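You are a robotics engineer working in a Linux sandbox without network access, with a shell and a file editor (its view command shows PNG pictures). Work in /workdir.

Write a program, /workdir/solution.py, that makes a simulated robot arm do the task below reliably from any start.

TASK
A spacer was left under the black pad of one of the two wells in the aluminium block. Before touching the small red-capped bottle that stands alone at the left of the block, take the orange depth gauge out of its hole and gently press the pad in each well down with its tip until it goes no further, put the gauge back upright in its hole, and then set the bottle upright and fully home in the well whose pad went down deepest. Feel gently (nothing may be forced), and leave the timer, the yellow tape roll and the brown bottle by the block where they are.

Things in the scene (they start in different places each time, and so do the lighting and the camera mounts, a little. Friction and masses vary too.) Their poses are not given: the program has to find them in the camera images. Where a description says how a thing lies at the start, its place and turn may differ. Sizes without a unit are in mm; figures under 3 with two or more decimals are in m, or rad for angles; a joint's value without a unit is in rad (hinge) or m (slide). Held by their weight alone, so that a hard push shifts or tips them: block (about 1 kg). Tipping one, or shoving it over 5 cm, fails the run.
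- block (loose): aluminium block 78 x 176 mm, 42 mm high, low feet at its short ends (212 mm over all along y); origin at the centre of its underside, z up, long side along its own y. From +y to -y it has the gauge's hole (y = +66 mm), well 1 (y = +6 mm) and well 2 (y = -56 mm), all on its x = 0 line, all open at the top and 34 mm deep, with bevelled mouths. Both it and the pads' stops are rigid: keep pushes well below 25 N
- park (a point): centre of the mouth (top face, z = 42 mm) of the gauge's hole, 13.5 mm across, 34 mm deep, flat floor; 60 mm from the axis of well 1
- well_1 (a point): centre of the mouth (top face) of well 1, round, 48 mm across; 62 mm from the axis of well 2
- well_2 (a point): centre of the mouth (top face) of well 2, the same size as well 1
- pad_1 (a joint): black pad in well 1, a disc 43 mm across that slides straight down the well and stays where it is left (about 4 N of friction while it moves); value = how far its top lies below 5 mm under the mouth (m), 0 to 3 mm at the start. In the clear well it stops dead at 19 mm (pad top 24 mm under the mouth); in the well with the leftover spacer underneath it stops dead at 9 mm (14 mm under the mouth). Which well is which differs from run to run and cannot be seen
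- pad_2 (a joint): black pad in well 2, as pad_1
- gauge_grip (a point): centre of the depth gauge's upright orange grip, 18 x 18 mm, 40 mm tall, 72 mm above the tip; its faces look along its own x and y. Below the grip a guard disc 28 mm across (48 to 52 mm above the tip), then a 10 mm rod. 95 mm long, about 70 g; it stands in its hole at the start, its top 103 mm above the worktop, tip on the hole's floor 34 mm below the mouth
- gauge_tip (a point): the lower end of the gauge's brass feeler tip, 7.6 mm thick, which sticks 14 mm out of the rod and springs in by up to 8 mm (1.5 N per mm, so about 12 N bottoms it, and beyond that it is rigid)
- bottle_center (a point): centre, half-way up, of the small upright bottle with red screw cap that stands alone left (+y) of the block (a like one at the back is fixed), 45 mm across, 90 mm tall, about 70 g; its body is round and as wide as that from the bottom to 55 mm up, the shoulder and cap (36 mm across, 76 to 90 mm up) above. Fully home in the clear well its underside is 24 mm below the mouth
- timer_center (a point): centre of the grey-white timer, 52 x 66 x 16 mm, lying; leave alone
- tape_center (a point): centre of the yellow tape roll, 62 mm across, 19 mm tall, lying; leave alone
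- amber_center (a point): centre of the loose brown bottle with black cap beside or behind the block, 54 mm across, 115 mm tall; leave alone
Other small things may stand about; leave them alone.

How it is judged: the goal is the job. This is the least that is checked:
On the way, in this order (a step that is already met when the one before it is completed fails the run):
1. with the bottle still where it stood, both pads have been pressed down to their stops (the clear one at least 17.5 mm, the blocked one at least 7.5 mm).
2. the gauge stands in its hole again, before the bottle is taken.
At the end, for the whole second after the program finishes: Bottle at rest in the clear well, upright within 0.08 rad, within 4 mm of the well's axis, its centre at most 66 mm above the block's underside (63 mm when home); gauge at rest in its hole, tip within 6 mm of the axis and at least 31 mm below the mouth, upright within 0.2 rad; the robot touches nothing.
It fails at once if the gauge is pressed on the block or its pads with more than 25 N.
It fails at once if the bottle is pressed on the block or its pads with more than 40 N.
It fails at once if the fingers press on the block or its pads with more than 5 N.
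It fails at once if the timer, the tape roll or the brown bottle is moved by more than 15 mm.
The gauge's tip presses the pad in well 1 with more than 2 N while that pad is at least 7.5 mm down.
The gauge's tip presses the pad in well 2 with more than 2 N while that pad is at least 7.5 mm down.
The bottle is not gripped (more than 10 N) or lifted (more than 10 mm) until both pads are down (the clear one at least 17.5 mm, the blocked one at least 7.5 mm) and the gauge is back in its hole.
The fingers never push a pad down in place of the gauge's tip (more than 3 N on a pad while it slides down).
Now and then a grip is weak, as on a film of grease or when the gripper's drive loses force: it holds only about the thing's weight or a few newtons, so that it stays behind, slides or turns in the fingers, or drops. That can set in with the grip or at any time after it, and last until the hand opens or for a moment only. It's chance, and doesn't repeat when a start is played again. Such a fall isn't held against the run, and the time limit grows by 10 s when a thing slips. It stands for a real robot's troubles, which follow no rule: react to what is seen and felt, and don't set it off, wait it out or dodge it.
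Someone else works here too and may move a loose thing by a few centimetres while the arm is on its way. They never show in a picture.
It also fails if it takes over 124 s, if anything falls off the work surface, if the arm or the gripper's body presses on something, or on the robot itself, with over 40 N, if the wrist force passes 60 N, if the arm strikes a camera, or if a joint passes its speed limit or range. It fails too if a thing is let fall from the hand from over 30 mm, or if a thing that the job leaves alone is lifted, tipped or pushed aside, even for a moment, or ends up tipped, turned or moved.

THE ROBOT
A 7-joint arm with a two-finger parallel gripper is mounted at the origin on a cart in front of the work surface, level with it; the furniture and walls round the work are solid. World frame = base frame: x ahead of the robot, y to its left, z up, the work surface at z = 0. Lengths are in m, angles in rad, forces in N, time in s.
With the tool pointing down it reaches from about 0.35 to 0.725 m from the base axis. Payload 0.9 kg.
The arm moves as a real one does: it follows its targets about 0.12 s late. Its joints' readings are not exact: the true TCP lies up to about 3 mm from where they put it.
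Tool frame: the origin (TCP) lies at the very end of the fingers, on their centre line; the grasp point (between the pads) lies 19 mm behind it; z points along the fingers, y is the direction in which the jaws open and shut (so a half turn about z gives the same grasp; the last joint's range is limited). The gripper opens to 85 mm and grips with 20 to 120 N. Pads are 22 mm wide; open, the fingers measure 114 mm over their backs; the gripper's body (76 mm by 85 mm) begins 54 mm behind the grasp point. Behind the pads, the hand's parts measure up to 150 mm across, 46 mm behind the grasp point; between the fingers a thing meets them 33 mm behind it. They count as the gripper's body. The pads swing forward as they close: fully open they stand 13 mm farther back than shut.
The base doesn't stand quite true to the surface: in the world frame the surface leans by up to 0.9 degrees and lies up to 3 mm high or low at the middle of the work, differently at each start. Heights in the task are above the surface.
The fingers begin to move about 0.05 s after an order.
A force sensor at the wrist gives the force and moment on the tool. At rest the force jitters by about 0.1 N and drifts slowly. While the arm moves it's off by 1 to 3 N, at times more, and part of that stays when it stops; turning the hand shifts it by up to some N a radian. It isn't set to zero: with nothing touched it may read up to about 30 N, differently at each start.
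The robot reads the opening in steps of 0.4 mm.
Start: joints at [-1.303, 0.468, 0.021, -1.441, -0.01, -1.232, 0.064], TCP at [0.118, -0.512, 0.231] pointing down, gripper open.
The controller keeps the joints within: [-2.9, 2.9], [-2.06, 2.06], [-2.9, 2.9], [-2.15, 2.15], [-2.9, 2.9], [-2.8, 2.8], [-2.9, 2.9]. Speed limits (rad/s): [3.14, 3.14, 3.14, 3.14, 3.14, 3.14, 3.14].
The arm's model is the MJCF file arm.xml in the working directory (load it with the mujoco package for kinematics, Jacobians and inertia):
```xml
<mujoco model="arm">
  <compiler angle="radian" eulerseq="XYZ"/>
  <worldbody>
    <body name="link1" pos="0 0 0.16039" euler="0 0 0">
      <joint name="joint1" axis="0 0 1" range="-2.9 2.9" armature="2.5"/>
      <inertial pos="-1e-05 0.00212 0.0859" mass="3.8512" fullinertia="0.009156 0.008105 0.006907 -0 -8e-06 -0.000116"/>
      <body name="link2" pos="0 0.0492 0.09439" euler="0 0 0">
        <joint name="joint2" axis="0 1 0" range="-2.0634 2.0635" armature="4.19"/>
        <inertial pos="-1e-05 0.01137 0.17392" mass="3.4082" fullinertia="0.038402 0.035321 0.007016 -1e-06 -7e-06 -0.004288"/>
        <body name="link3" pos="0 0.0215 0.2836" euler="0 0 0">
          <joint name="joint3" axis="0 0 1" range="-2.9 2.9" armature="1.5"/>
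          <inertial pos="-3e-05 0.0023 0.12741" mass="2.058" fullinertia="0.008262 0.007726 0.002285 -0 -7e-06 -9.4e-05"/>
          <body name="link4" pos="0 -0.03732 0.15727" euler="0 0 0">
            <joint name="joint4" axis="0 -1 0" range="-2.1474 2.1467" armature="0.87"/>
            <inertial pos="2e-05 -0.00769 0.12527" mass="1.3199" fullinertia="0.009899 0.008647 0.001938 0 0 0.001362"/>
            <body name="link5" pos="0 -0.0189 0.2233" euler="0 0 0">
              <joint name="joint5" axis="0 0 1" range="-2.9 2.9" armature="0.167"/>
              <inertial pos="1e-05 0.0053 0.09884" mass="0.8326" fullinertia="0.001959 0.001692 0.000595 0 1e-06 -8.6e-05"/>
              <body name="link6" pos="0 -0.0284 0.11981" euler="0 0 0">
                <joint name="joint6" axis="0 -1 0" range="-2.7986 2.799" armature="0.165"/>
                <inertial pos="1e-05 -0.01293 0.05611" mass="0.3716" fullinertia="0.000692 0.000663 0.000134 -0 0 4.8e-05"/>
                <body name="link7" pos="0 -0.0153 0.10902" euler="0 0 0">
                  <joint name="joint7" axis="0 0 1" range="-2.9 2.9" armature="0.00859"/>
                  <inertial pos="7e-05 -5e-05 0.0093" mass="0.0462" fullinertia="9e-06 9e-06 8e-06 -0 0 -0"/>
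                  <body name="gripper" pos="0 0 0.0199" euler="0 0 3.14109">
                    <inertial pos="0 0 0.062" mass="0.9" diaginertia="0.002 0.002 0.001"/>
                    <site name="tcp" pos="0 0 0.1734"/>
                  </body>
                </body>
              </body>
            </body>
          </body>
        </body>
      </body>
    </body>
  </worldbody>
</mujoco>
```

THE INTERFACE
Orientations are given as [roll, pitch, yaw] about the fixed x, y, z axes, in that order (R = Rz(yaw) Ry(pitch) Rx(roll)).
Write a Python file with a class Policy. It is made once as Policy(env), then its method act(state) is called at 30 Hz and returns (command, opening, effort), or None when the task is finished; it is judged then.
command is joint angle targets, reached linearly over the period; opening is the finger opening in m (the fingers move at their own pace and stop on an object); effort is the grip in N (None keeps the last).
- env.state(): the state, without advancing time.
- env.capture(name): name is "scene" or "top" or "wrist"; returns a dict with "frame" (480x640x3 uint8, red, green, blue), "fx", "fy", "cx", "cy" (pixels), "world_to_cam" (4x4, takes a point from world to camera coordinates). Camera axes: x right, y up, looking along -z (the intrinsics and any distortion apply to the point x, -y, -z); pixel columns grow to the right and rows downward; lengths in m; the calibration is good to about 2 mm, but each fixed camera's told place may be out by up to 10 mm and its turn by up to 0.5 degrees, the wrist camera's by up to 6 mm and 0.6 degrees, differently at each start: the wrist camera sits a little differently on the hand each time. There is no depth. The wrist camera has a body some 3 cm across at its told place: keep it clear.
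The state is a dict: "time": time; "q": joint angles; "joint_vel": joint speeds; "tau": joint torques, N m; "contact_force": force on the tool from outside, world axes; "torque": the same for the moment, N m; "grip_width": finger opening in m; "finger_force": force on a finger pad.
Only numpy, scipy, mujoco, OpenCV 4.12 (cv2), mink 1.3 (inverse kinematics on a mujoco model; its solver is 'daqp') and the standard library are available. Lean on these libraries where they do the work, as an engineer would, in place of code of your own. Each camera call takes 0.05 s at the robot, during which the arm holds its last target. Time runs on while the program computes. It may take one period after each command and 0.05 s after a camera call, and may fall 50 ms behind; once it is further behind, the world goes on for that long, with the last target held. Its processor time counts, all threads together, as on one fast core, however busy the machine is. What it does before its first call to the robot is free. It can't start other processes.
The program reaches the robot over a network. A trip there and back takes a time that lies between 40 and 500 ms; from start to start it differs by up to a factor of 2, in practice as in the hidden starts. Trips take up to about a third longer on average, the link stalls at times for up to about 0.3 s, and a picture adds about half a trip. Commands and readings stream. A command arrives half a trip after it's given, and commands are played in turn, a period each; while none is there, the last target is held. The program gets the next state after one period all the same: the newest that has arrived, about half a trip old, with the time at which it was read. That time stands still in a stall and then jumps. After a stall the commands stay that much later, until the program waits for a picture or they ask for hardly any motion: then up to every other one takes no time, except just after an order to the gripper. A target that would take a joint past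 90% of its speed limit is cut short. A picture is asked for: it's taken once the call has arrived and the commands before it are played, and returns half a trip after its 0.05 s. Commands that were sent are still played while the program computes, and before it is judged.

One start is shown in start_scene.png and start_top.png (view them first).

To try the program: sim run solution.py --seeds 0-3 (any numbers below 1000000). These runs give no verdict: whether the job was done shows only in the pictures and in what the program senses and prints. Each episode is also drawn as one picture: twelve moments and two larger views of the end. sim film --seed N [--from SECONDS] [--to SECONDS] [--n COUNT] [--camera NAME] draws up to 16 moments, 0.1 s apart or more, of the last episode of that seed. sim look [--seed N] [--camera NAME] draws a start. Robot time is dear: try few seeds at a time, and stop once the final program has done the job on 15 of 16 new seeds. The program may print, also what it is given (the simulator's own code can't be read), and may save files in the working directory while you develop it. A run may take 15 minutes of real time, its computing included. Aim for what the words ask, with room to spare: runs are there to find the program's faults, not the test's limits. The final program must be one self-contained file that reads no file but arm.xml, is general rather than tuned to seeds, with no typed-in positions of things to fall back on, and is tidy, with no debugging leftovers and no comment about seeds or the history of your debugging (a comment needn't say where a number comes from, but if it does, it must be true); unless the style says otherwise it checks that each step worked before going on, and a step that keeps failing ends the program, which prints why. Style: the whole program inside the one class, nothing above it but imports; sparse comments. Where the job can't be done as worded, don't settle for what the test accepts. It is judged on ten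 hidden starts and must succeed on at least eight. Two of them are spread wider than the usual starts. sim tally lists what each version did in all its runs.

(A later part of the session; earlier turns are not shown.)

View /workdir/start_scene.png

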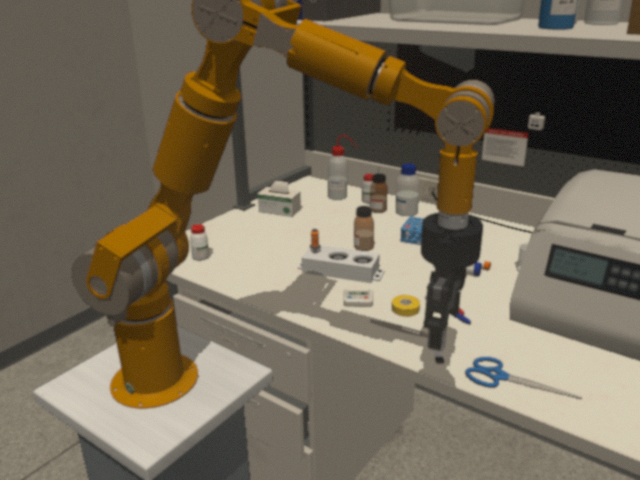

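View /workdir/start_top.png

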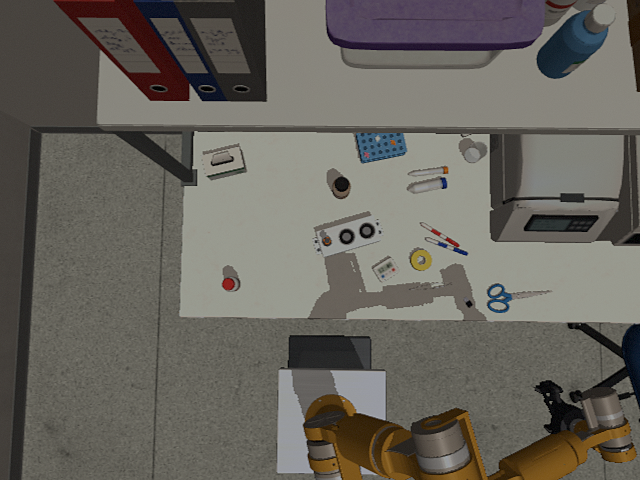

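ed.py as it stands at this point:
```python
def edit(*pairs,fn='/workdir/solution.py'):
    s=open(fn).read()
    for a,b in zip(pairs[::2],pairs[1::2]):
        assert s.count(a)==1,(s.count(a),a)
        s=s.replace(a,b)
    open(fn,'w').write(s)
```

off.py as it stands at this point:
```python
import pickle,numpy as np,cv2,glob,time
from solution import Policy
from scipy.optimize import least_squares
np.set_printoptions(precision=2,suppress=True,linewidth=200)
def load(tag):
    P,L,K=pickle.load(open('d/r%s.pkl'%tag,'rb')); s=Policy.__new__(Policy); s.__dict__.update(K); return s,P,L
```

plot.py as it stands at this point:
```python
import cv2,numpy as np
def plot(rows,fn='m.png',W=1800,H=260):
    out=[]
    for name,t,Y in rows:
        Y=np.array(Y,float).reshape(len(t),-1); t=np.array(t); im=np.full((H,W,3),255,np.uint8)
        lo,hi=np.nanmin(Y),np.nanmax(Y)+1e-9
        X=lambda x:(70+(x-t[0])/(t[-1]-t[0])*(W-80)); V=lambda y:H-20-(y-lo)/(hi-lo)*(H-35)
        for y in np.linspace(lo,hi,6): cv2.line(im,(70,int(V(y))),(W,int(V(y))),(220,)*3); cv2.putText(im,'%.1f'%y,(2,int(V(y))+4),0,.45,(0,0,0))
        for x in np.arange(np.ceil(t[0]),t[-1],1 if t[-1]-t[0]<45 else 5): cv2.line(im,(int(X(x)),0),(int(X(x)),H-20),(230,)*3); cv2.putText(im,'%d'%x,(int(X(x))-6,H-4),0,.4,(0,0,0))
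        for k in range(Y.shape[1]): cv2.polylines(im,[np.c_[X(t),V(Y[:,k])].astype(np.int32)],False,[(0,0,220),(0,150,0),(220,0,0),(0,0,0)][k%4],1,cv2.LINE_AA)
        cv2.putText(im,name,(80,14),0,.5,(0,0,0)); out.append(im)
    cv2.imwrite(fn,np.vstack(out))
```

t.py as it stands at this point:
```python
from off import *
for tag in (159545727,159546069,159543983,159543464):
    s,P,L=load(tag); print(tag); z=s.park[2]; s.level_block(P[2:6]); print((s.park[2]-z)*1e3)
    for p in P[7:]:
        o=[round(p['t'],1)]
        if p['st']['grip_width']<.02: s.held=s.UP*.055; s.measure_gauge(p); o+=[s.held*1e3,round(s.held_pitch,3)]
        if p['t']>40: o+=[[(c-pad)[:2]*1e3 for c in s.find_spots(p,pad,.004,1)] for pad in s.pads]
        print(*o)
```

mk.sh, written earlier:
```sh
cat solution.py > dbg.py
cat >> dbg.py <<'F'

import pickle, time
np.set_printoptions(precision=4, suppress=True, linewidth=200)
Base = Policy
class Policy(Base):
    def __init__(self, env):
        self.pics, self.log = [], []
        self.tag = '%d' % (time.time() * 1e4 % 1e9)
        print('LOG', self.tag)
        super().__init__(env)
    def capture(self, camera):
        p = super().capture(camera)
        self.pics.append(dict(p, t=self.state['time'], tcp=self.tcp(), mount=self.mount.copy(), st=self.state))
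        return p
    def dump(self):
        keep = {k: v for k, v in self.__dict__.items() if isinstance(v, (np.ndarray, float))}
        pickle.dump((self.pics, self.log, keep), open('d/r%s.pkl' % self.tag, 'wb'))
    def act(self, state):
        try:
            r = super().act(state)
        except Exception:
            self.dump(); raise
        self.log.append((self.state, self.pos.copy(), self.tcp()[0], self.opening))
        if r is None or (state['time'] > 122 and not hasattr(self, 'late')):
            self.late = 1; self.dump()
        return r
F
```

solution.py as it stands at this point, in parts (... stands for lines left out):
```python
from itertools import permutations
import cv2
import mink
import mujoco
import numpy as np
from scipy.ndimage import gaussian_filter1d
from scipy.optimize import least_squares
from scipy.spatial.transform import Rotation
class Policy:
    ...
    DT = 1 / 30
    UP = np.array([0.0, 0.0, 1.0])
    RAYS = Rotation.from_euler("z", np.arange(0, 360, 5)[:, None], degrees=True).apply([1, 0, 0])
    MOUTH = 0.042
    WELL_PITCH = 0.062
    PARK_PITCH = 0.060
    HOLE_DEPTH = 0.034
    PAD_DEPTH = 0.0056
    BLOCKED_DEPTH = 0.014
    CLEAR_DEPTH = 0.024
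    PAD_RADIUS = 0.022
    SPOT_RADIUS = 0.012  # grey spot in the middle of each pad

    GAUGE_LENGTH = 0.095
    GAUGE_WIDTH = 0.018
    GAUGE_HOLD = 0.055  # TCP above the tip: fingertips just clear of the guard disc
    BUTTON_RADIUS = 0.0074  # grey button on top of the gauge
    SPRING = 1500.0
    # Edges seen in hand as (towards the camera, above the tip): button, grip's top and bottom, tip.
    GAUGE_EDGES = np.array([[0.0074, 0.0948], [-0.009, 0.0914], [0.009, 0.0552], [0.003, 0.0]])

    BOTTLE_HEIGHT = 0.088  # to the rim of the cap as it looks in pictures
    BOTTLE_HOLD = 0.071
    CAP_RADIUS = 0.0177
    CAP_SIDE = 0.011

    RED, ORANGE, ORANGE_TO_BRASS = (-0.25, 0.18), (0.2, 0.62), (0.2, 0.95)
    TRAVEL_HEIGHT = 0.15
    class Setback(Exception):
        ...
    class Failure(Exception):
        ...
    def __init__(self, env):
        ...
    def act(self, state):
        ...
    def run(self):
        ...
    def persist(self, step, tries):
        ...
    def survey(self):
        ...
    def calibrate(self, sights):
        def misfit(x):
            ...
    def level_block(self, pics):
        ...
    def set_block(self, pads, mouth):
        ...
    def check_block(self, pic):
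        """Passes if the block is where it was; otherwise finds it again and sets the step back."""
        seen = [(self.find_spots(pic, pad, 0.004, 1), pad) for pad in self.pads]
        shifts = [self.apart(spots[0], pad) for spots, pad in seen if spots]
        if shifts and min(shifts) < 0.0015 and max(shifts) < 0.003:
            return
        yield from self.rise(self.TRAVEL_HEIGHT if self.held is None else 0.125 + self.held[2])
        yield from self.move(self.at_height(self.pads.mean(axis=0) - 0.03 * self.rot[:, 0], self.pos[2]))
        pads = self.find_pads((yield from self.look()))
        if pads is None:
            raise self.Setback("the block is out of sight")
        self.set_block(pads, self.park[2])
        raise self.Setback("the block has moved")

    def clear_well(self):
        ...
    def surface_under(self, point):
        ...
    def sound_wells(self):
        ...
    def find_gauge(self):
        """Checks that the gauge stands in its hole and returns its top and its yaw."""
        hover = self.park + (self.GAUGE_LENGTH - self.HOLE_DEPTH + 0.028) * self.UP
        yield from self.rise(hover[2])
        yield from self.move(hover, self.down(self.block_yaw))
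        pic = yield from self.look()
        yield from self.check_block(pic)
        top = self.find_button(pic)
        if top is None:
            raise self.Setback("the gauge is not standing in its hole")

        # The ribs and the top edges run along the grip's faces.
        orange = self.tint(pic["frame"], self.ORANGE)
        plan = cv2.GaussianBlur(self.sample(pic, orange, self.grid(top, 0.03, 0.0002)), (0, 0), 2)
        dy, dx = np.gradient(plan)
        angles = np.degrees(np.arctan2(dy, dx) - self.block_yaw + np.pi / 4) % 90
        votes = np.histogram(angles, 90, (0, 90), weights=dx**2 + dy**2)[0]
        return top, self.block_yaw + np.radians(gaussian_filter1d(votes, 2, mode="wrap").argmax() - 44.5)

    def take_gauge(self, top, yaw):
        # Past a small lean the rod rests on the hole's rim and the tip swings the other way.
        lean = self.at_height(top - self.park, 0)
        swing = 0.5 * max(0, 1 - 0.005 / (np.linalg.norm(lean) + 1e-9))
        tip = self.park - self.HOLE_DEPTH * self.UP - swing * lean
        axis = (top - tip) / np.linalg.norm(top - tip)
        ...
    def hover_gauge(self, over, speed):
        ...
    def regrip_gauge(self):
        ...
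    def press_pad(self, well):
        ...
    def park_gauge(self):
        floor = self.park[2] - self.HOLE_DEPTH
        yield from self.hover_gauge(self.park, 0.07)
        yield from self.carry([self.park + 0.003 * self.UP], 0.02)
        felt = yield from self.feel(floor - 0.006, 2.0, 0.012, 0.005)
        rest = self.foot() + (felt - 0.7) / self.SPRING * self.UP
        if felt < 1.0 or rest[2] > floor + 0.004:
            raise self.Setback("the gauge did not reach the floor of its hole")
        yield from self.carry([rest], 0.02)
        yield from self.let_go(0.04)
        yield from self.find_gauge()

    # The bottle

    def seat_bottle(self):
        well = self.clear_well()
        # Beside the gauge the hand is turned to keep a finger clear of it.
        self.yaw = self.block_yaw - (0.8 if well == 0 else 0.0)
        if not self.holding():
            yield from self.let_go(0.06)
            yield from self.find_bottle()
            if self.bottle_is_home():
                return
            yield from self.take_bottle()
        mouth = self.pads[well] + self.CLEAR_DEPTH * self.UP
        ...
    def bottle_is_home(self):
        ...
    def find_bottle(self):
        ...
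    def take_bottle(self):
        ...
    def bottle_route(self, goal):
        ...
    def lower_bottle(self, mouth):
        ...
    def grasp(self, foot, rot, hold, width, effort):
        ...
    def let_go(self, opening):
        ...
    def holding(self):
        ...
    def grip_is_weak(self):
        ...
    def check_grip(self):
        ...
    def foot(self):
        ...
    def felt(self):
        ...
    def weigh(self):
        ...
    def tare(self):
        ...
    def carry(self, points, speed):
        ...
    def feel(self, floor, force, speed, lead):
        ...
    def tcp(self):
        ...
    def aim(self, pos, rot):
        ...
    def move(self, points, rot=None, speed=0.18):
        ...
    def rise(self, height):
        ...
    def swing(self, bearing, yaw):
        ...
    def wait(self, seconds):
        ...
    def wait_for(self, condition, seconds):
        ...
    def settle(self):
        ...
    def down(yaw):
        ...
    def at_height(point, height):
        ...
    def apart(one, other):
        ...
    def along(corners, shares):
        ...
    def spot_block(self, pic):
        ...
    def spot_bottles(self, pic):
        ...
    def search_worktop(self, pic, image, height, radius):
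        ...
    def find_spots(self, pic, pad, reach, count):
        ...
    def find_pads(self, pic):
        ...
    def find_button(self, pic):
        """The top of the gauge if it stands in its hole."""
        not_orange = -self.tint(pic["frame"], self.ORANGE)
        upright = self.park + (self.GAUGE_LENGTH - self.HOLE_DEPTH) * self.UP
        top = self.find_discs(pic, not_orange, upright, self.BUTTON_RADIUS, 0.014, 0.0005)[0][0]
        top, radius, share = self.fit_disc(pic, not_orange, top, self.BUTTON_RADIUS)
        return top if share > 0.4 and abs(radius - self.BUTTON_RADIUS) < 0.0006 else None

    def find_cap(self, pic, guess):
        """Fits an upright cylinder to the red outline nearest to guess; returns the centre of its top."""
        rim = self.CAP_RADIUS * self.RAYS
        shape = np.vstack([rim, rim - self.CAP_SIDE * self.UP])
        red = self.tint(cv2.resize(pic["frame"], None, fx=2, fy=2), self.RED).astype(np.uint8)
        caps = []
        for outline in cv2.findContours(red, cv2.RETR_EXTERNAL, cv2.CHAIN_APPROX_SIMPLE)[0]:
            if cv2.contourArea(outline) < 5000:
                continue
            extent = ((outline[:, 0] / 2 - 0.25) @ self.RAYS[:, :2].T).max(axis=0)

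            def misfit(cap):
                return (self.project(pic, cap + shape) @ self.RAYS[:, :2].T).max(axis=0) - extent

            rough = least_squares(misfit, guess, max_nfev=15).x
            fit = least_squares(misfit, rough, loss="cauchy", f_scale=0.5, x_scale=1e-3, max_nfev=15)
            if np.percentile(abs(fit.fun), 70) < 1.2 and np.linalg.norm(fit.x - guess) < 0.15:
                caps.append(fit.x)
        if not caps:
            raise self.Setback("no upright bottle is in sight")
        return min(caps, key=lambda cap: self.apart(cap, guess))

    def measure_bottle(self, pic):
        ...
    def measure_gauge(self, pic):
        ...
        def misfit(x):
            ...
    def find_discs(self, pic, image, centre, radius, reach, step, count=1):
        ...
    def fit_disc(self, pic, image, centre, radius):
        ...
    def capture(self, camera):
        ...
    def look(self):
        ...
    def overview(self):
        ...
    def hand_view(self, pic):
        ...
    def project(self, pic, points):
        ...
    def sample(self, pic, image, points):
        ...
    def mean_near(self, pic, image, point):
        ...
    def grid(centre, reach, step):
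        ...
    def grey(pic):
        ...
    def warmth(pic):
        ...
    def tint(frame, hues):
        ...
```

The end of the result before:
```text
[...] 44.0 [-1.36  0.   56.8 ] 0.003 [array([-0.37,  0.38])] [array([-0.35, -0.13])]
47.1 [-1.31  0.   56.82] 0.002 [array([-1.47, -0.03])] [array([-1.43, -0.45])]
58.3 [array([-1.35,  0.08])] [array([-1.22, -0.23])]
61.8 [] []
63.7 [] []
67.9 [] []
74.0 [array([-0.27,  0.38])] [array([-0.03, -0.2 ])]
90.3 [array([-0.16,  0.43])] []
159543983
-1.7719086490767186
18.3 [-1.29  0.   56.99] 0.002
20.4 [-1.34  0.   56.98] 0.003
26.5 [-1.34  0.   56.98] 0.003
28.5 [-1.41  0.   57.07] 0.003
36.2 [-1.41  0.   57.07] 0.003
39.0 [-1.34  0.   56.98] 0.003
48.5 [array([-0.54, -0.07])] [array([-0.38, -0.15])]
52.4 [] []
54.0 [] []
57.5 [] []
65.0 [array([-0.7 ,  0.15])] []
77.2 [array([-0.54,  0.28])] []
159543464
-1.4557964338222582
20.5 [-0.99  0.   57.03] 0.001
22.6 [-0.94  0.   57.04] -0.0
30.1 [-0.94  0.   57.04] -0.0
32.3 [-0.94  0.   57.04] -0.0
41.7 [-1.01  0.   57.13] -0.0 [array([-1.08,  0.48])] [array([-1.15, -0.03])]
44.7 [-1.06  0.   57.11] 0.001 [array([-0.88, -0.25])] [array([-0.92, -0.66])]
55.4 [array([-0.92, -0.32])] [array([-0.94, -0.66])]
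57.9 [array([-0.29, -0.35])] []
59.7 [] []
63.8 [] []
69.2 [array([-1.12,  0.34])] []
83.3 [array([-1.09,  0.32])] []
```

```bash
cd /workdir; python - <<'E'
from ed import edit
edit('[0.003, 0.0]])','[0.0022, 0.0]])','min(shifts) < 0.0015 and max(shifts) < 0.003','min(shifts) < 0.0022 and max(shifts) < 0.004')
E
sh mk.sh; sim run dbg.py --seeds 8-13
```

```text
seed 8: ran (88.32 s, 0.23 s of it while the program computed)
  peaks (forces smoothed over 0.04 s; joint_speed as a share of its limit): {'wrist_N': 9.34, 'joint_speed': 0.5}; upsets: ['bottle was moved 16 mm at 58.0 s']
  printed:
    LOG 165685942
     cal [ 0.4824 -2.4411  4.1431] [470.7164  24.1287  32.8988 489.7185 -34.8998  34.5218] [ 0.678 -0.048  0.115]
      13.7 top [-0.9  0.8 61. ] 0.01
      19.8 gauge [-1.3  0.  58.1] 0.006
      21.9 gauge [-1.3  0.  58.1] 0.006
      26.8 feel 9.2 depth 20.8 [-2.   1.   9.2]
    Pad 1 stops 14.7 mm under the mouth
      29.4 gauge [-1.3  0.  58.1] 0.006
      31.6 gauge [-1.2  0.  58.2] 0.005
      38.7 feel 9.4 depth 31.1 [-1.7 -2.5  9.5]
    Pad 2 stops 24.8 mm under the mouth
      41.6 gauge [-1.3  0.  58.1] 0.006
      44.6 gauge [-1.2  0.  58.2] 0.005
      50.9 feel 7.6 depth 39.6 [-1.5 -0.5  7.6]
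      55.1 top [ 0.3  1.  61. ] -0.01
      58.8 cap-pad [ 41.4 432.5  69.6]
      64.7 bottle [-0.   0.  71.2]
      71.7 bottle [ 0.1  0.  71. ]
      76.0 feel 0.1 depth 5.2 [0.1 0.1 0.1]
      79.0 feel 0.0 depth 21.2 [ 0.  -0.1  0.1]
      82.9 feel 9.1 depth 24.4 [-1.1  0.1  9.1]
      86.8 cap-pad [-0.1  0.1 88. ]
    Done: the bottle is home in well 2
seed 9: ran (78.88 s, 0.2 s of it while the program computed)
  peaks (forces smoothed over 0.04 s; joint_speed as a share of its limit): {'wrist_N': 9.01, 'joint_speed': 0.45}; upsets: ['bottle was moved 22 mm at 52.1 s']
  printed:
    LOG 165687209
     cal [ 3.8023 -0.4825  4.549 ] [531.4568  34.2695  32.7029 543.1971 -26.6235  33.9392] [ 0.672 -0.028  0.115]
      12.6 top [-0.7  0.4 61. ] -0.01
      18.1 gauge [-1.2  0.  56.3] 0.001
      20.1 gauge [-1.1  0.  56.3] -0.0
      24.2 feel 9.3 depth 19.6 [-2.1 -0.   9.4]
    Pad 1 stops 13.4 mm under the mouth
      26.6 gauge [-1.1  0.  56.3] -0.0
      28.6 gauge [-1.1  0.  56.3] -0.0
      34.4 feel 9.0 depth 29.5 [-2.3 -0.7  9.2]
    Pad 2 stops 23.4 mm under the mouth
      37.0 gauge [-1.1  0.  56.3] -0.0
      39.9 gauge [-1.3  0.  56.2] 0.002
      45.1 feel 8.2 depth 38.8 [-1.3 -0.2  8.2]
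      49.6 top [-0.5 -2.3 61. ] -0.01
      53.1 cap-pad [-127.2  406.6   68.5]
      58.4 bottle [-0.3  0.  71.3]
      65.3 bottle [-0.4  0.  71.4]
      69.4 feel -0.3 depth 3.8 [-0.2 -0.  -0.3]
      72.2 feel -0.2 depth 19.8 [-0.2  0.1 -0.2]
      75.3 feel 3.9 depth 24.0 [-0.6  0.5  4.9]
      77.3 cap-pad [ 0.6  1.2 87.7]
    Done: the bottle is home in well 2
seed 10: ran (83.91 s, 0.16 s of it while the program computed)
  peaks (forces smoothed over 0.04 s; joint_speed as a share of its limit): {'wrist_N': 8.89, 'joint_speed': 0.43}
  printed:
    LOG 165685649
     cal [-2.232  -2.3676 -0.4244] [606.9882  77.5593  34.5709 591.9426  17.4171  35.6764] [0.694 0.04  0.115]
      14.1 top [-0.1 -0.7 61. ] -0.08
      19.9 gauge [-1.1  0.  56.2] 0.0
      22.1 gauge [-1.   0.  56.2] -0.001
      28.9 feel 9.1 depth 30.2 [-1.8  0.2  9.2]
    Pad 1 stops 24.2 mm under the mouth
      31.6 gauge [-1.1  0.  56.2] 0.0
      33.8 gauge [-1.   0.  56.2] -0.001
      38.9 feel 9.4 depth 20.6 [-1.9 -0.6  9.3]
    Pad 2 stops 14.4 mm under the mouth
      41.5 gauge [-1.1  0.  56.2] 0.0
      44.4 gauge [-1.1  0.  56.2] 0.0
      51.3 feel 7.6 depth 39.0 [-1.3 -0.2  7.6]
      56.1 top [-0.3 10.2 61. ] -0.46
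      58.7 cap-pad [-92.3 119.4  70.7]
      64.3 bottle [ 0.1  0.  70.7]
      68.8 bottle [ 0.2  0.  70.7]
      73.1 feel 0.2 depth 4.6 [0.  0.1 0.2]
      76.3 feel -0.0 depth 20.5 [-0.1 -0.  -0. ]
      80.0 feel 5.9 depth 25.3 [-1.6 -0.6  6.3]
      82.4 cap-pad [-0.2  0.2 86.8]
    Done: the bottle is home in well 1
seed 11: ran (81.94 s, 0.12 s of it while the program computed)
  peaks (forces smoothed over 0.04 s; joint_speed as a share of its limit): {'wrist_N': 8.98, 'joint_speed': 0.44}
  printed:
    LOG 165685839
     cal [ 4.1509 -3.4945 -0.9128] [501.3036 122.3185  31.5734 480.9769  63.7469  30.5187] [ 0.642 -0.026  0.115]
      13.6 top [-1.1  1.1 61. ] -0.01
      19.5 gauge [-0.3  0.  57.1] -0.003
      21.7 gauge [-0.5  0.  57.2] -0.003
      26.7 feel 9.4 depth 21.7 [-2.1 -0.3  9.4]
    Pad 1 stops 15.5 mm under the mouth
      29.2 gauge [-0.5  0.  57.2] -0.003
      31.4 gauge [-0.6  0.  57.2] -0.002
      37.9 feel 9.6 depth 31.7 [-1.2 -0.5  9.6]
    Pad 2 stops 25.4 mm under the mouth
      40.7 gauge [-0.5  0.  57.1] -0.003
      43.7 gauge [-0.3  0.  57.1] -0.003
      49.6 feel 6.5 depth 39.5 [-1.4 -0.   6.6]
      54.3 top [ 3.9 10.7 61. ] -0.03
      57.0 cap-pad [ 41.8 246.3  70.1]
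      62.6 bottle [-0.1  0.  71.2]
      68.2 bottle [-0.1  0.  71.2]
      72.5 feel 0.0 depth 5.7 [-0.2  0.   0.2]
      75.5 feel 0.0 depth 22.0 [-0.1 -0.1  0. ]
      78.0 feel 3.8 depth 25.0 [-0.8 -0.8  4.7]
      80.4 cap-pad [ 0.1  0.1 88.7]
    Done: the bottle is home in well 2
seed 12: ran (78.68 s, 0.21 s of it while the program computed)
  peaks (forces smoothed over 0.04 s; joint_speed as a share of its limit): {'wrist_N': 9.12, 'joint_speed': 0.51}
  printed:
    LOG 167033379
     cal [0.9044 0.3337 7.4384] [464.7865  -8.618   33.1085 450.5269 -68.9747  35.1345] [ 0.65  -0.002  0.115]
      12.3 top [-1.6  0.5 61. ] -0.01
      17.8 gauge [-0.4  0.  57.5] -0.002
      19.8 gauge [-0.5  0.  57.9] -0.004
      25.5 feel 9.4 depth 31.4 [-0.8 -0.   9.4]
    Pad 1 stops 25.1 mm under the mouth
      28.3 gauge [-0.5  0.  57.9] -0.004
      30.3 gauge [-0.5  0.  57.9] -0.004
      35.0 feel 9.8 depth 21.2 [-1.4 -0.2  9.8]
    Pad 2 stops 14.6 mm under the mouth
      37.5 gauge [-0.5  0.  57.9] -0.004
      40.4 gauge [-0.4  0.  57.4] -0.002
      45.4 feel 7.5 depth 39.5 [-1.2 -0.   7.4]
      49.4 top [-0.9  0.8 61. ] -0.01
      53.2 cap-pad [115.5 378.5  69.6]
      58.3 bottle [ 0.   0.  70.9]
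      65.3 bottle [-0.   0.  70.9]
      69.5 feel 0.1 depth 5.4 [0.1 0.2 0.2]
      72.5 feel 0.2 depth 21.5 [-0.6  0.1  0.2]
      74.9 feel 4.4 depth 24.8 [-1.5  0.6  5.7]
      77.2 cap-pad [ 0.5  0.7 88.1]
    Done: the bottle is home in well 1
seed 13: ran (82.59 s, 0.19 s of it while the program computed)
  peaks (forces smoothed over 0.04 s; joint_speed as a share of its limit): {'wrist_N': 14.15, 'joint_speed': 0.43}; upsets: ['bottle was moved 32 mm at 4.0 s']
  printed:
    LOG 167035511
     cal [ 4.7452 -0.597   5.085 ] [600.7895  50.6366  35.2661 590.2369 -10.4763  32.829 ] [0.696 0.006 0.115]
      13.9 top [-0.6  0.3 61. ] -0.01
      19.7 gauge [-1.6  0.  56.5] 0.01
      21.9 gauge [-1.4  0.  56.4] 0.009
      29.1 feel 9.3 depth 30.9 [-2.6 -1.7  9.3]
    Pad 1 stops 24.7 mm under the mouth
      31.9 gauge [-1.5  0.  56.5] 0.008
      34.0 gauge [-1.4  0.  56.5] 0.007
      38.9 feel 9.5 depth 21.3 [-2.3 -0.9  9.5]
    Pad 2 stops 14.9 mm under the mouth
      41.5 gauge [-1.4  0.  56.5] 0.007
      44.5 gauge [-1.5  0.  56.4] 0.01
      50.2 feel 7.5 depth 39.2 [-1.9  0.3  7.5]
      55.0 top [-0.6 11.2 61. ] -0.03
      57.7 cap-pad [-109.9  116.8   71. ]
      63.6 bottle [ 0.1  0.  71.4]
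      68.3 bottle [ 0.   0.  71.7]
      72.5 feel -0.0 depth 5.1 [-0.1 -0.1 -0.1]
      75.5 feel 0.0 depth 21.1 [-0.2 -0.1  0. ]
      78.7 feel 4.8 depth 25.2 [-0.8 -0.3  5.4]
      81.0 cap-pad [ 2.   1.4 86.4]
    Done: the bottle is home in well 1
seed 8 drawn, picture: /workdir/pics/film_14_8.png
seed 9 drawn, picture: /workdir/pics/film_14_9.png
seed 10 drawn, picture: /workdir/pics/film_14_10.png
seed 11 drawn, picture: /workdir/pics/film_14_11.png
seed 12 drawn, picture: /workdir/pics/film_14_12.png
seed 13 drawn, picture: /workdir/pics/film_14_13.png
6 run
```

```bash
cd /workdir; cat > t.py <<'E'
from off import *
from plot import plot
R=[];I=[]
for tag in (165685649,165685839,167035511,165685942,167033379):
    s,P,L=load(tag)
    i=[k for k in range(1,len(L)) if L[k][3]==.04 and L[k-1][3]==0][0]; l=L[i-60:i+60]; t=[x[0]['time'] for x in l]
    R+=[('F',t,[np.r_[x[0]['contact_force']-l[-1][0]['contact_force'],x[0]['grip_width']*100] for x in l]),('p',t,[np.clip((x[2]-L[i][1])*1e3,-2,2) for x in l])]
    I.append(P[6]['frame'][220:380,210:370,::-1])
plot(R,'f.png',1400,170); cv2.imwrite('m.png',cv2.resize(np.hstack(I),None,fx=2.4,fy=2.4))
E
python t.py; sim film --seed 11 --from 50 --to 53 --n 12 --camera wrist
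```

View /workdir/f.png

View /workdir/m.png

```text
picture: /workdir/pics/part_0_11.png
```

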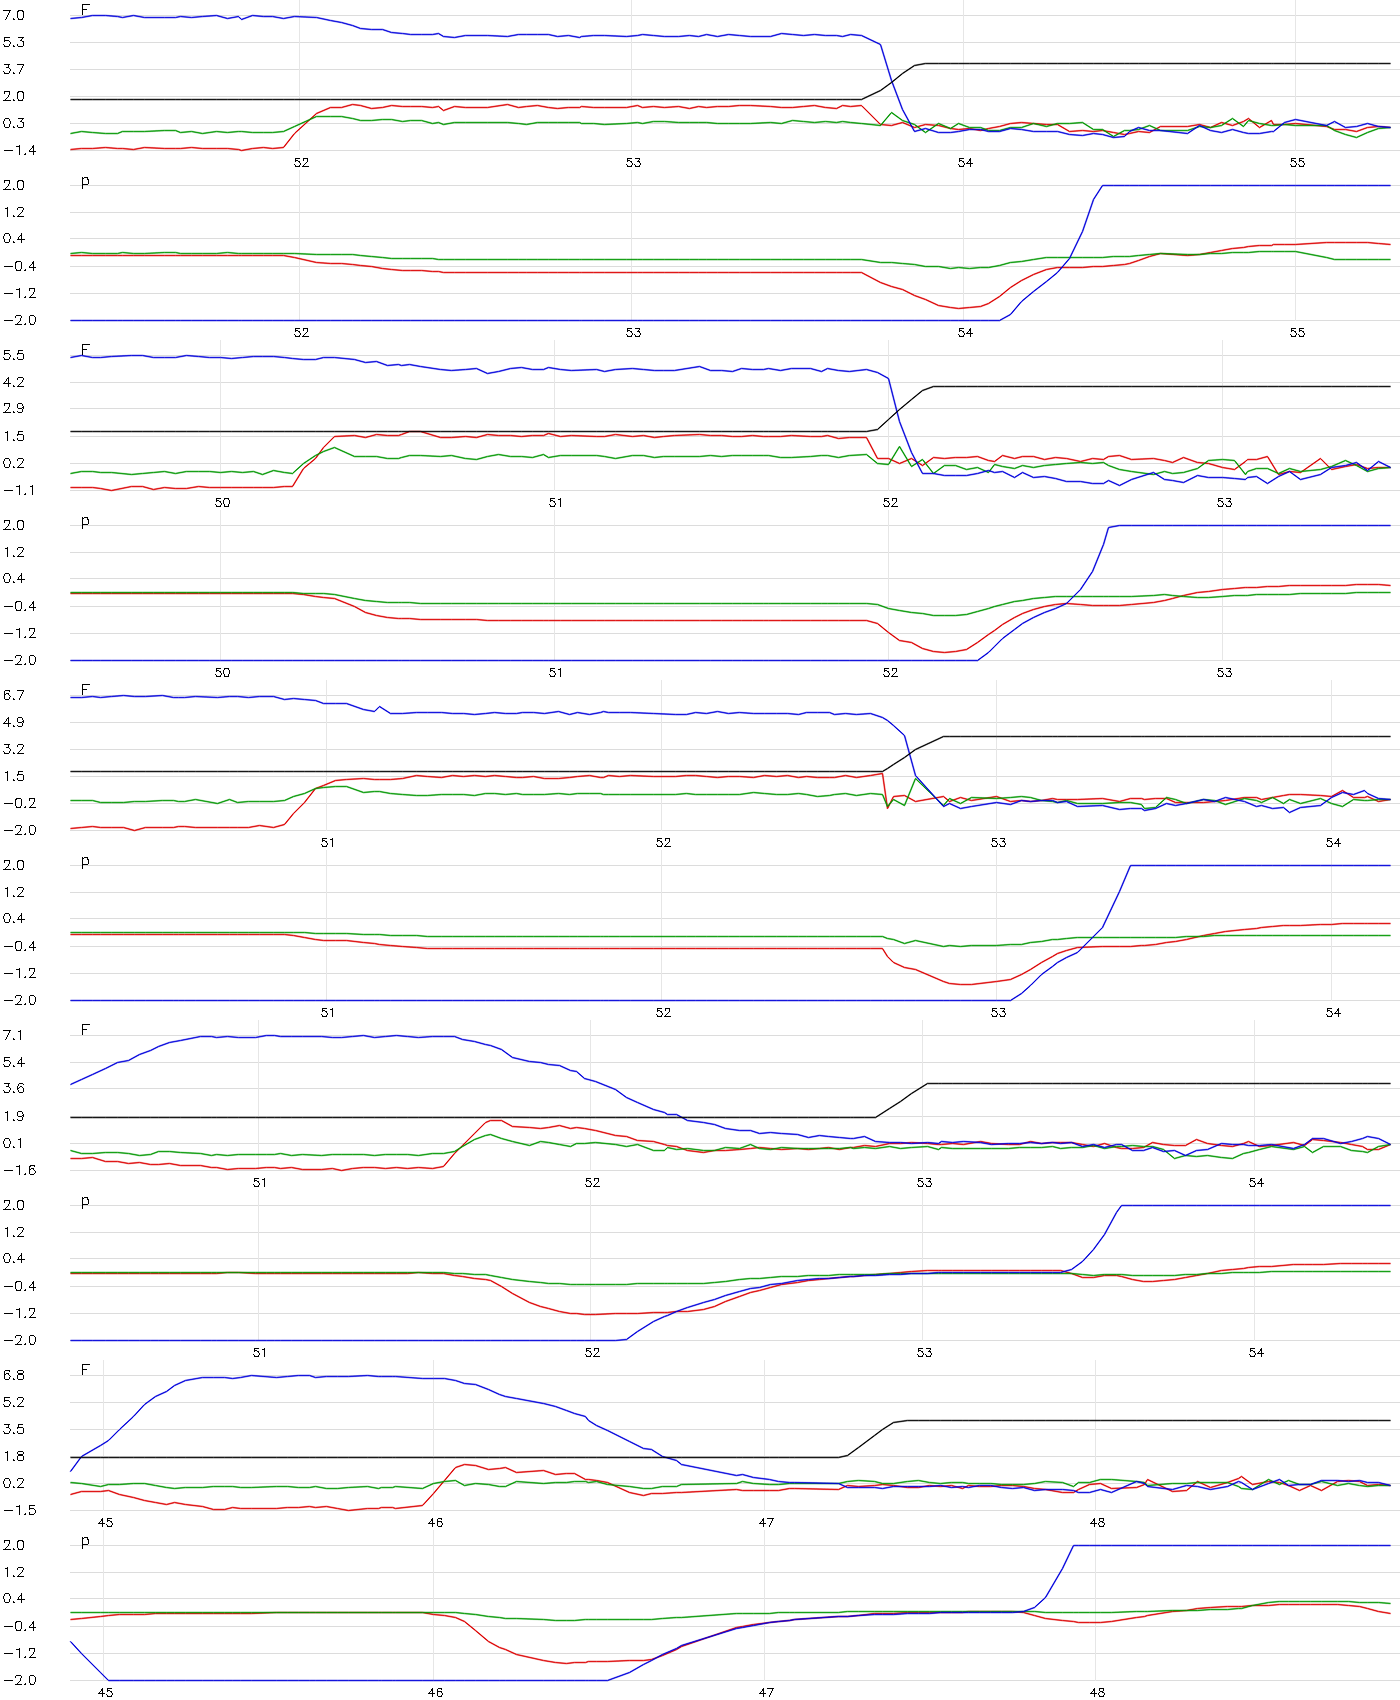

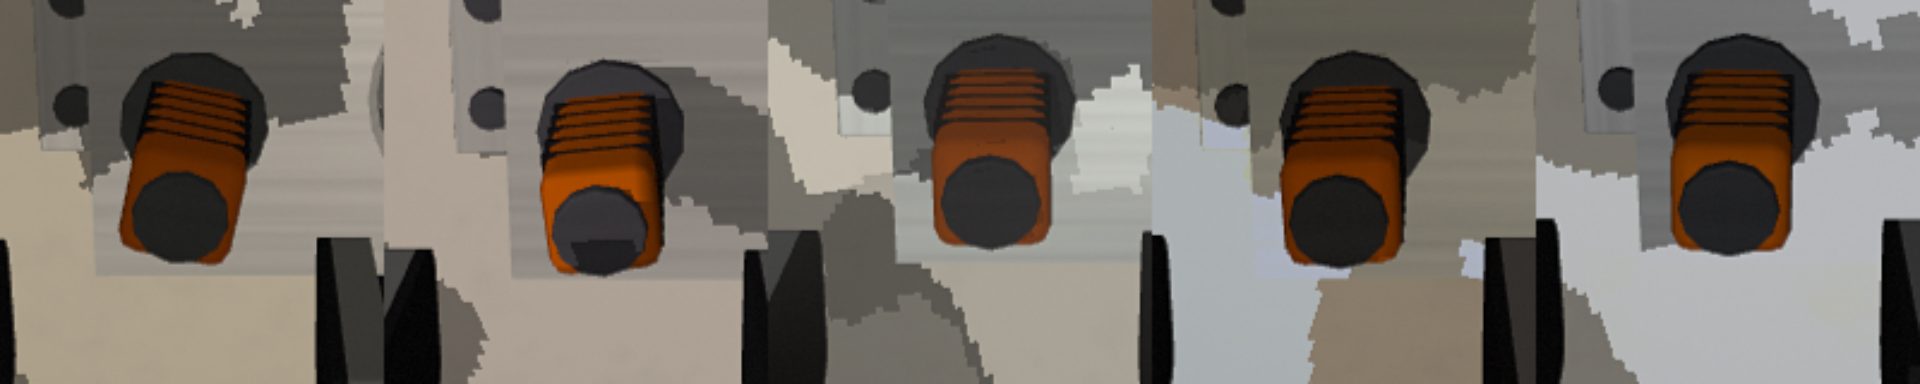

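```bash
cd /workdir; python - <<'E'
from ed import edit
edit('''
        # The ribs and the top edges run along the grip's faces.
        orange = self.tint(pic["frame"], self.ORANGE)
        plan = cv2.GaussianBlur(self.sample(pic, orange, self.grid(top, 0.03, 0.0002)), (0, 0), 2)
        dy, dx = np.gradient(plan)
        angles = np.degrees(np.arctan2(dy, dx) - self.block_yaw + np.pi / 4) % 90
        votes = np.histogram(angles, 90, (0, 90), weights=dx**2 + dy**2)[0]
        return top, self.block_yaw + np.radians(gaussian_filter1d(votes, 2, mode="wrap").argmax() - 44.5)
''','''        return top, self.find_grip_yaw(pic, top)
''',
'''    def find_cap(self''','''    def find_grip_yaw(self, pic, top):
        """The direction across which the grip's ribs give the sharpest profile."""
        grid = self.grid(top, 0.03, 0.0002)
        points = grid[self.sample(pic, self.tint(pic["frame"], self.ORANGE), grid) > 0.5] - top

        def sharpness(yaw):
            profile = np.histogram(points @ [np.cos(yaw), np.sin(yaw), 0], 2000, (-0.04, 0.04))[0]
            return np.sum(gaussian_filter1d(profile.astype(float), 8, order=1) ** 2)

        return max(self.block_yaw + np.radians(np.arange(-46, 47, 2)), key=sharpness)

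    def find_cap(self''',
'''        floor = self.park[2] - self.HOLE_DEPTH
        yield from self.hover_gauge(self.park, 0.07)
        yield from self.carry([self.park + 0.003 * self.UP], 0.02)
        felt = yield from self.feel(floor - 0.006, 2.0, 0.012, 0.005)
        rest = self.foot() + (felt - 0.7) / self.SPRING * self.UP
        if felt < 1.0 or rest[2] > floor + 0.004:
            raise self.Setback("the gauge did not reach the floor of its hole")
        yield from self.carry([rest], 0.02)
        yield from self.let_go(0.04)
        yield from self.find_gauge()
''','''        yield from self.hover_gauge(self.park, 0.07)
        yield from self.carry([self.park + 0.003 * self.UP], 0.02)
        top, yaw = yield from self.stand_gauge()
        if self.apart(top, self.park) > 0.007 and self.state["time"] < 70:
            yield from self.take_gauge(top, yaw)
            yield from self.carry([self.park - (self.HOLE_DEPTH - 0.008) * self.UP], 0.015)
            yield from self.settle()
            yield from self.tare()
            yield from self.stand_gauge()

    def stand_gauge(self):
        """Lowers the gauge to the floor of its hole and lets go with the spring relaxed."""
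        floor = self.park[2] - self.HOLE_DEPTH
        felt = yield from self.feel(floor, 2.5, 0.012, 0.006)
        if felt < 1.0:
            felt = yield from self.feel(floor - 0.006, 1.0, 0.003, 0.0015)
        rest = self.foot() + (felt - 0.7) / self.SPRING * self.UP
        if felt < 0.7 or rest[2] > floor + 0.004:
            raise self.Setback("the gauge did not reach the floor of its hole")
        yield from self.carry([rest], 0.02)
        yield from self.let_go(0.04)
        return (yield from self.find_gauge())
''')
E
cat > inj.py <<'E'

Base2 = Policy
class Policy(Base2):
    # plan: list of (method, call number, delay s, duration s or None = until the hand opens)
    def __init__(self, env):
        self.calls = {}; self.n = 0; self.win = None
        super().__init__(env)
    def mark(self, name):
        self.calls[name] = self.calls.get(name, 0) + 1
        for m, k, delay, dur in PLAN:
            if m == name and k == self.calls[name]:
                self.win = (self.n + delay * 30, self.n + (delay + (dur or 99)) * 30); print('  INJECT', self.T(), m, k, delay, dur)
    def hover_gauge(self, *a):
        self.mark('hover'); return (yield from super().hover_gauge(*a))
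    def bottle_route(self, *a):
        self.mark('route'); return super().bottle_route(*a)
    def lower_bottle(self, *a):
        self.mark('lower'); return (yield from super().lower_bottle(*a))
    def act(self, st):
        r = super().act(st); self.n += 1
        if r is None: return r
        if self.win and self.n >= self.win[0]:
            if r[1] > 0 or self.n > self.win[1]: self.win = None
            else: return r[0], self.held_width + .0012, r[2]
        return r
E
cat > ri.sh <<'E'
(cat dbg.py; echo "PLAN=$2"; cat inj.py) > inj_$1.py; sim run inj_$1.py --seeds $1; rm inj_$1.py
E
sh mk.sh; sh ri.sh 14 "[('hover',3,0,None),('route',1,0.8,0.4)]"; sh ri.sh 15 "[('hover',1,0,None),('hover',5,0.5,0.15),('lower',1,0.5,0.4)]"
```

```text
seed 14: ran (108.23 s, 0.12 s of it while the program computed)
  peaks (forces smoothed over 0.04 s; joint_speed as a share of its limit): {'wrist_N': 12.41, 'joint_speed': 0.41}
  printed:
    LOG 168912201
     cal [ 2.2608 -2.783   2.676 ] [ 612.0519  -62.6375   35.593   627.2993 -122.741    34.8849] [0.678 0.094 0.115]
      14.2 top [-1.3 -0.  61. ] -0.17
      20.3 gauge [-0.6  0.  56.3] -0.003
      22.5 gauge [-0.6  0.  56.3] -0.004
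      28.2 feel 9.3 depth 19.9 [-2.2  0.4  9.3]
    Pad 1 stops 13.7 mm under the mouth
      INJECT 29.1 hover 3 0 None
      30.9 gauge [ 0.2  0.  77. ] -0.012
    34.6 s: the gauge was slipping; trying again
      36.6 gauge [-0.7  0.  56. ] -0.007
      38.8 gauge [-0.7  0.  56. ] -0.007
      46.2 feel 9.2 depth 29.0 [-0.6 -0.2  9.2]
    Pad 2 stops 22.9 mm under the mouth
      49.0 gauge [-0.7  0.  56. ] -0.007
      52.1 gauge [-0.7  0.  55.7] -0.005
      57.2 feel 0.3 depth 33.4 [-0.1 -0.3  0.6]
      57.5 feel 1.2 depth 33.9 [-0.3 -0.   1.2]
      60.9 top [-0.8  0.6 61. ] -0.17
      65.4 cap-pad [-213.9  498.4   63.9]
      71.5 bottle [-0.2  0.  71.6]
      INJECT 73.5 route 1 0.8 0.4
    75.3 s: the hand lost its hold; trying again
    81.9 s: the top camera does not see an upright bottle; trying again
    90.2 s: the top camera does not see an upright bottle; trying again
    98.4 s: the top camera does not see an upright bottle; trying again
    Stopped: seat_bottle failed 5 times, last because the top camera does not see an upright bottle
seed 14 drawn, picture: /workdir/pics/film_15_14.png
1 run
seed 15: ran (101.54 s, 0.19 s of it while the program computed)
  peaks (forces smoothed over 0.04 s; joint_speed as a share of its limit): {'wrist_N': 9.48, 'joint_speed': 0.42}
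  printed:
    LOG 170518620
     cal [-3.133  -0.6788  5.7649] [539.9413  37.0008  33.1206 520.2677 -21.8052  31.3887] [ 0.662 -0.048  0.115]
      14.4 top [-0.6 -0.6 61. ] -0.07
      INJECT 18.0 hover 1 0 None
      20.5 gauge [-3.   0.  97.7] 0.018
    24.9 s: the gauge was slipping; trying again
      27.5 gauge [ 0.9  0.  59. ] -0.011
      29.7 gauge [ 0.9  0.  59. ] -0.011
      36.1 feel 9.3 depth 23.6 [-1.6  1.6  9.3]
    Pad 1 stops 17.5 mm under the mouth
      38.9 gauge [ 1.   0.  58.9] -0.012
      INJECT 39.1 hover 5 0.5 0.15
      41.2 gauge [ 0.7  0.  71.6] -0.009
    44.9 s: the gauge was slipping; trying again
      46.6 gauge [ 0.5  0.  58.8] -0.015
      48.0 gauge [ 0.5  0.  58.7] -0.014
      56.0 feel 9.6 depth 33.4 [-1.6  1.7  9.7]
    Pad 2 stops 27.0 mm under the mouth
      59.0 gauge [ 0.5  0.  58.8] -0.015
      62.1 gauge [ 0.5  0.  58.8] -0.014
    65.0 s: the block has moved; trying again
      68.0 gauge [ 0.5  0.  58.8] -0.014
      72.9 feel 0.1 depth 33.5 [-0.   0.3  0.1]
      74.7 feel 2.4 depth 36.8 [-0.1  0.4  2.5]
      79.3 top [ 0.2 -1.1 61. ] -0.07
      82.9 cap-pad [-61.7 339.8  75. ]
      89.0 bottle [ 0.4  0.  70.9]
      95.2 bottle [ 0.4  0.  70.9]
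      INJECT 95.2 lower 1 0.5 0.4
    96.7 s: the hand lost its hold; trying again
      100.0 cap-pad [-0.9 -0.9 88.8]
    Done: the bottle is home in well 2
seed 15 drawn, picture: /workdir/pics/film_16_15.png
1 run
```

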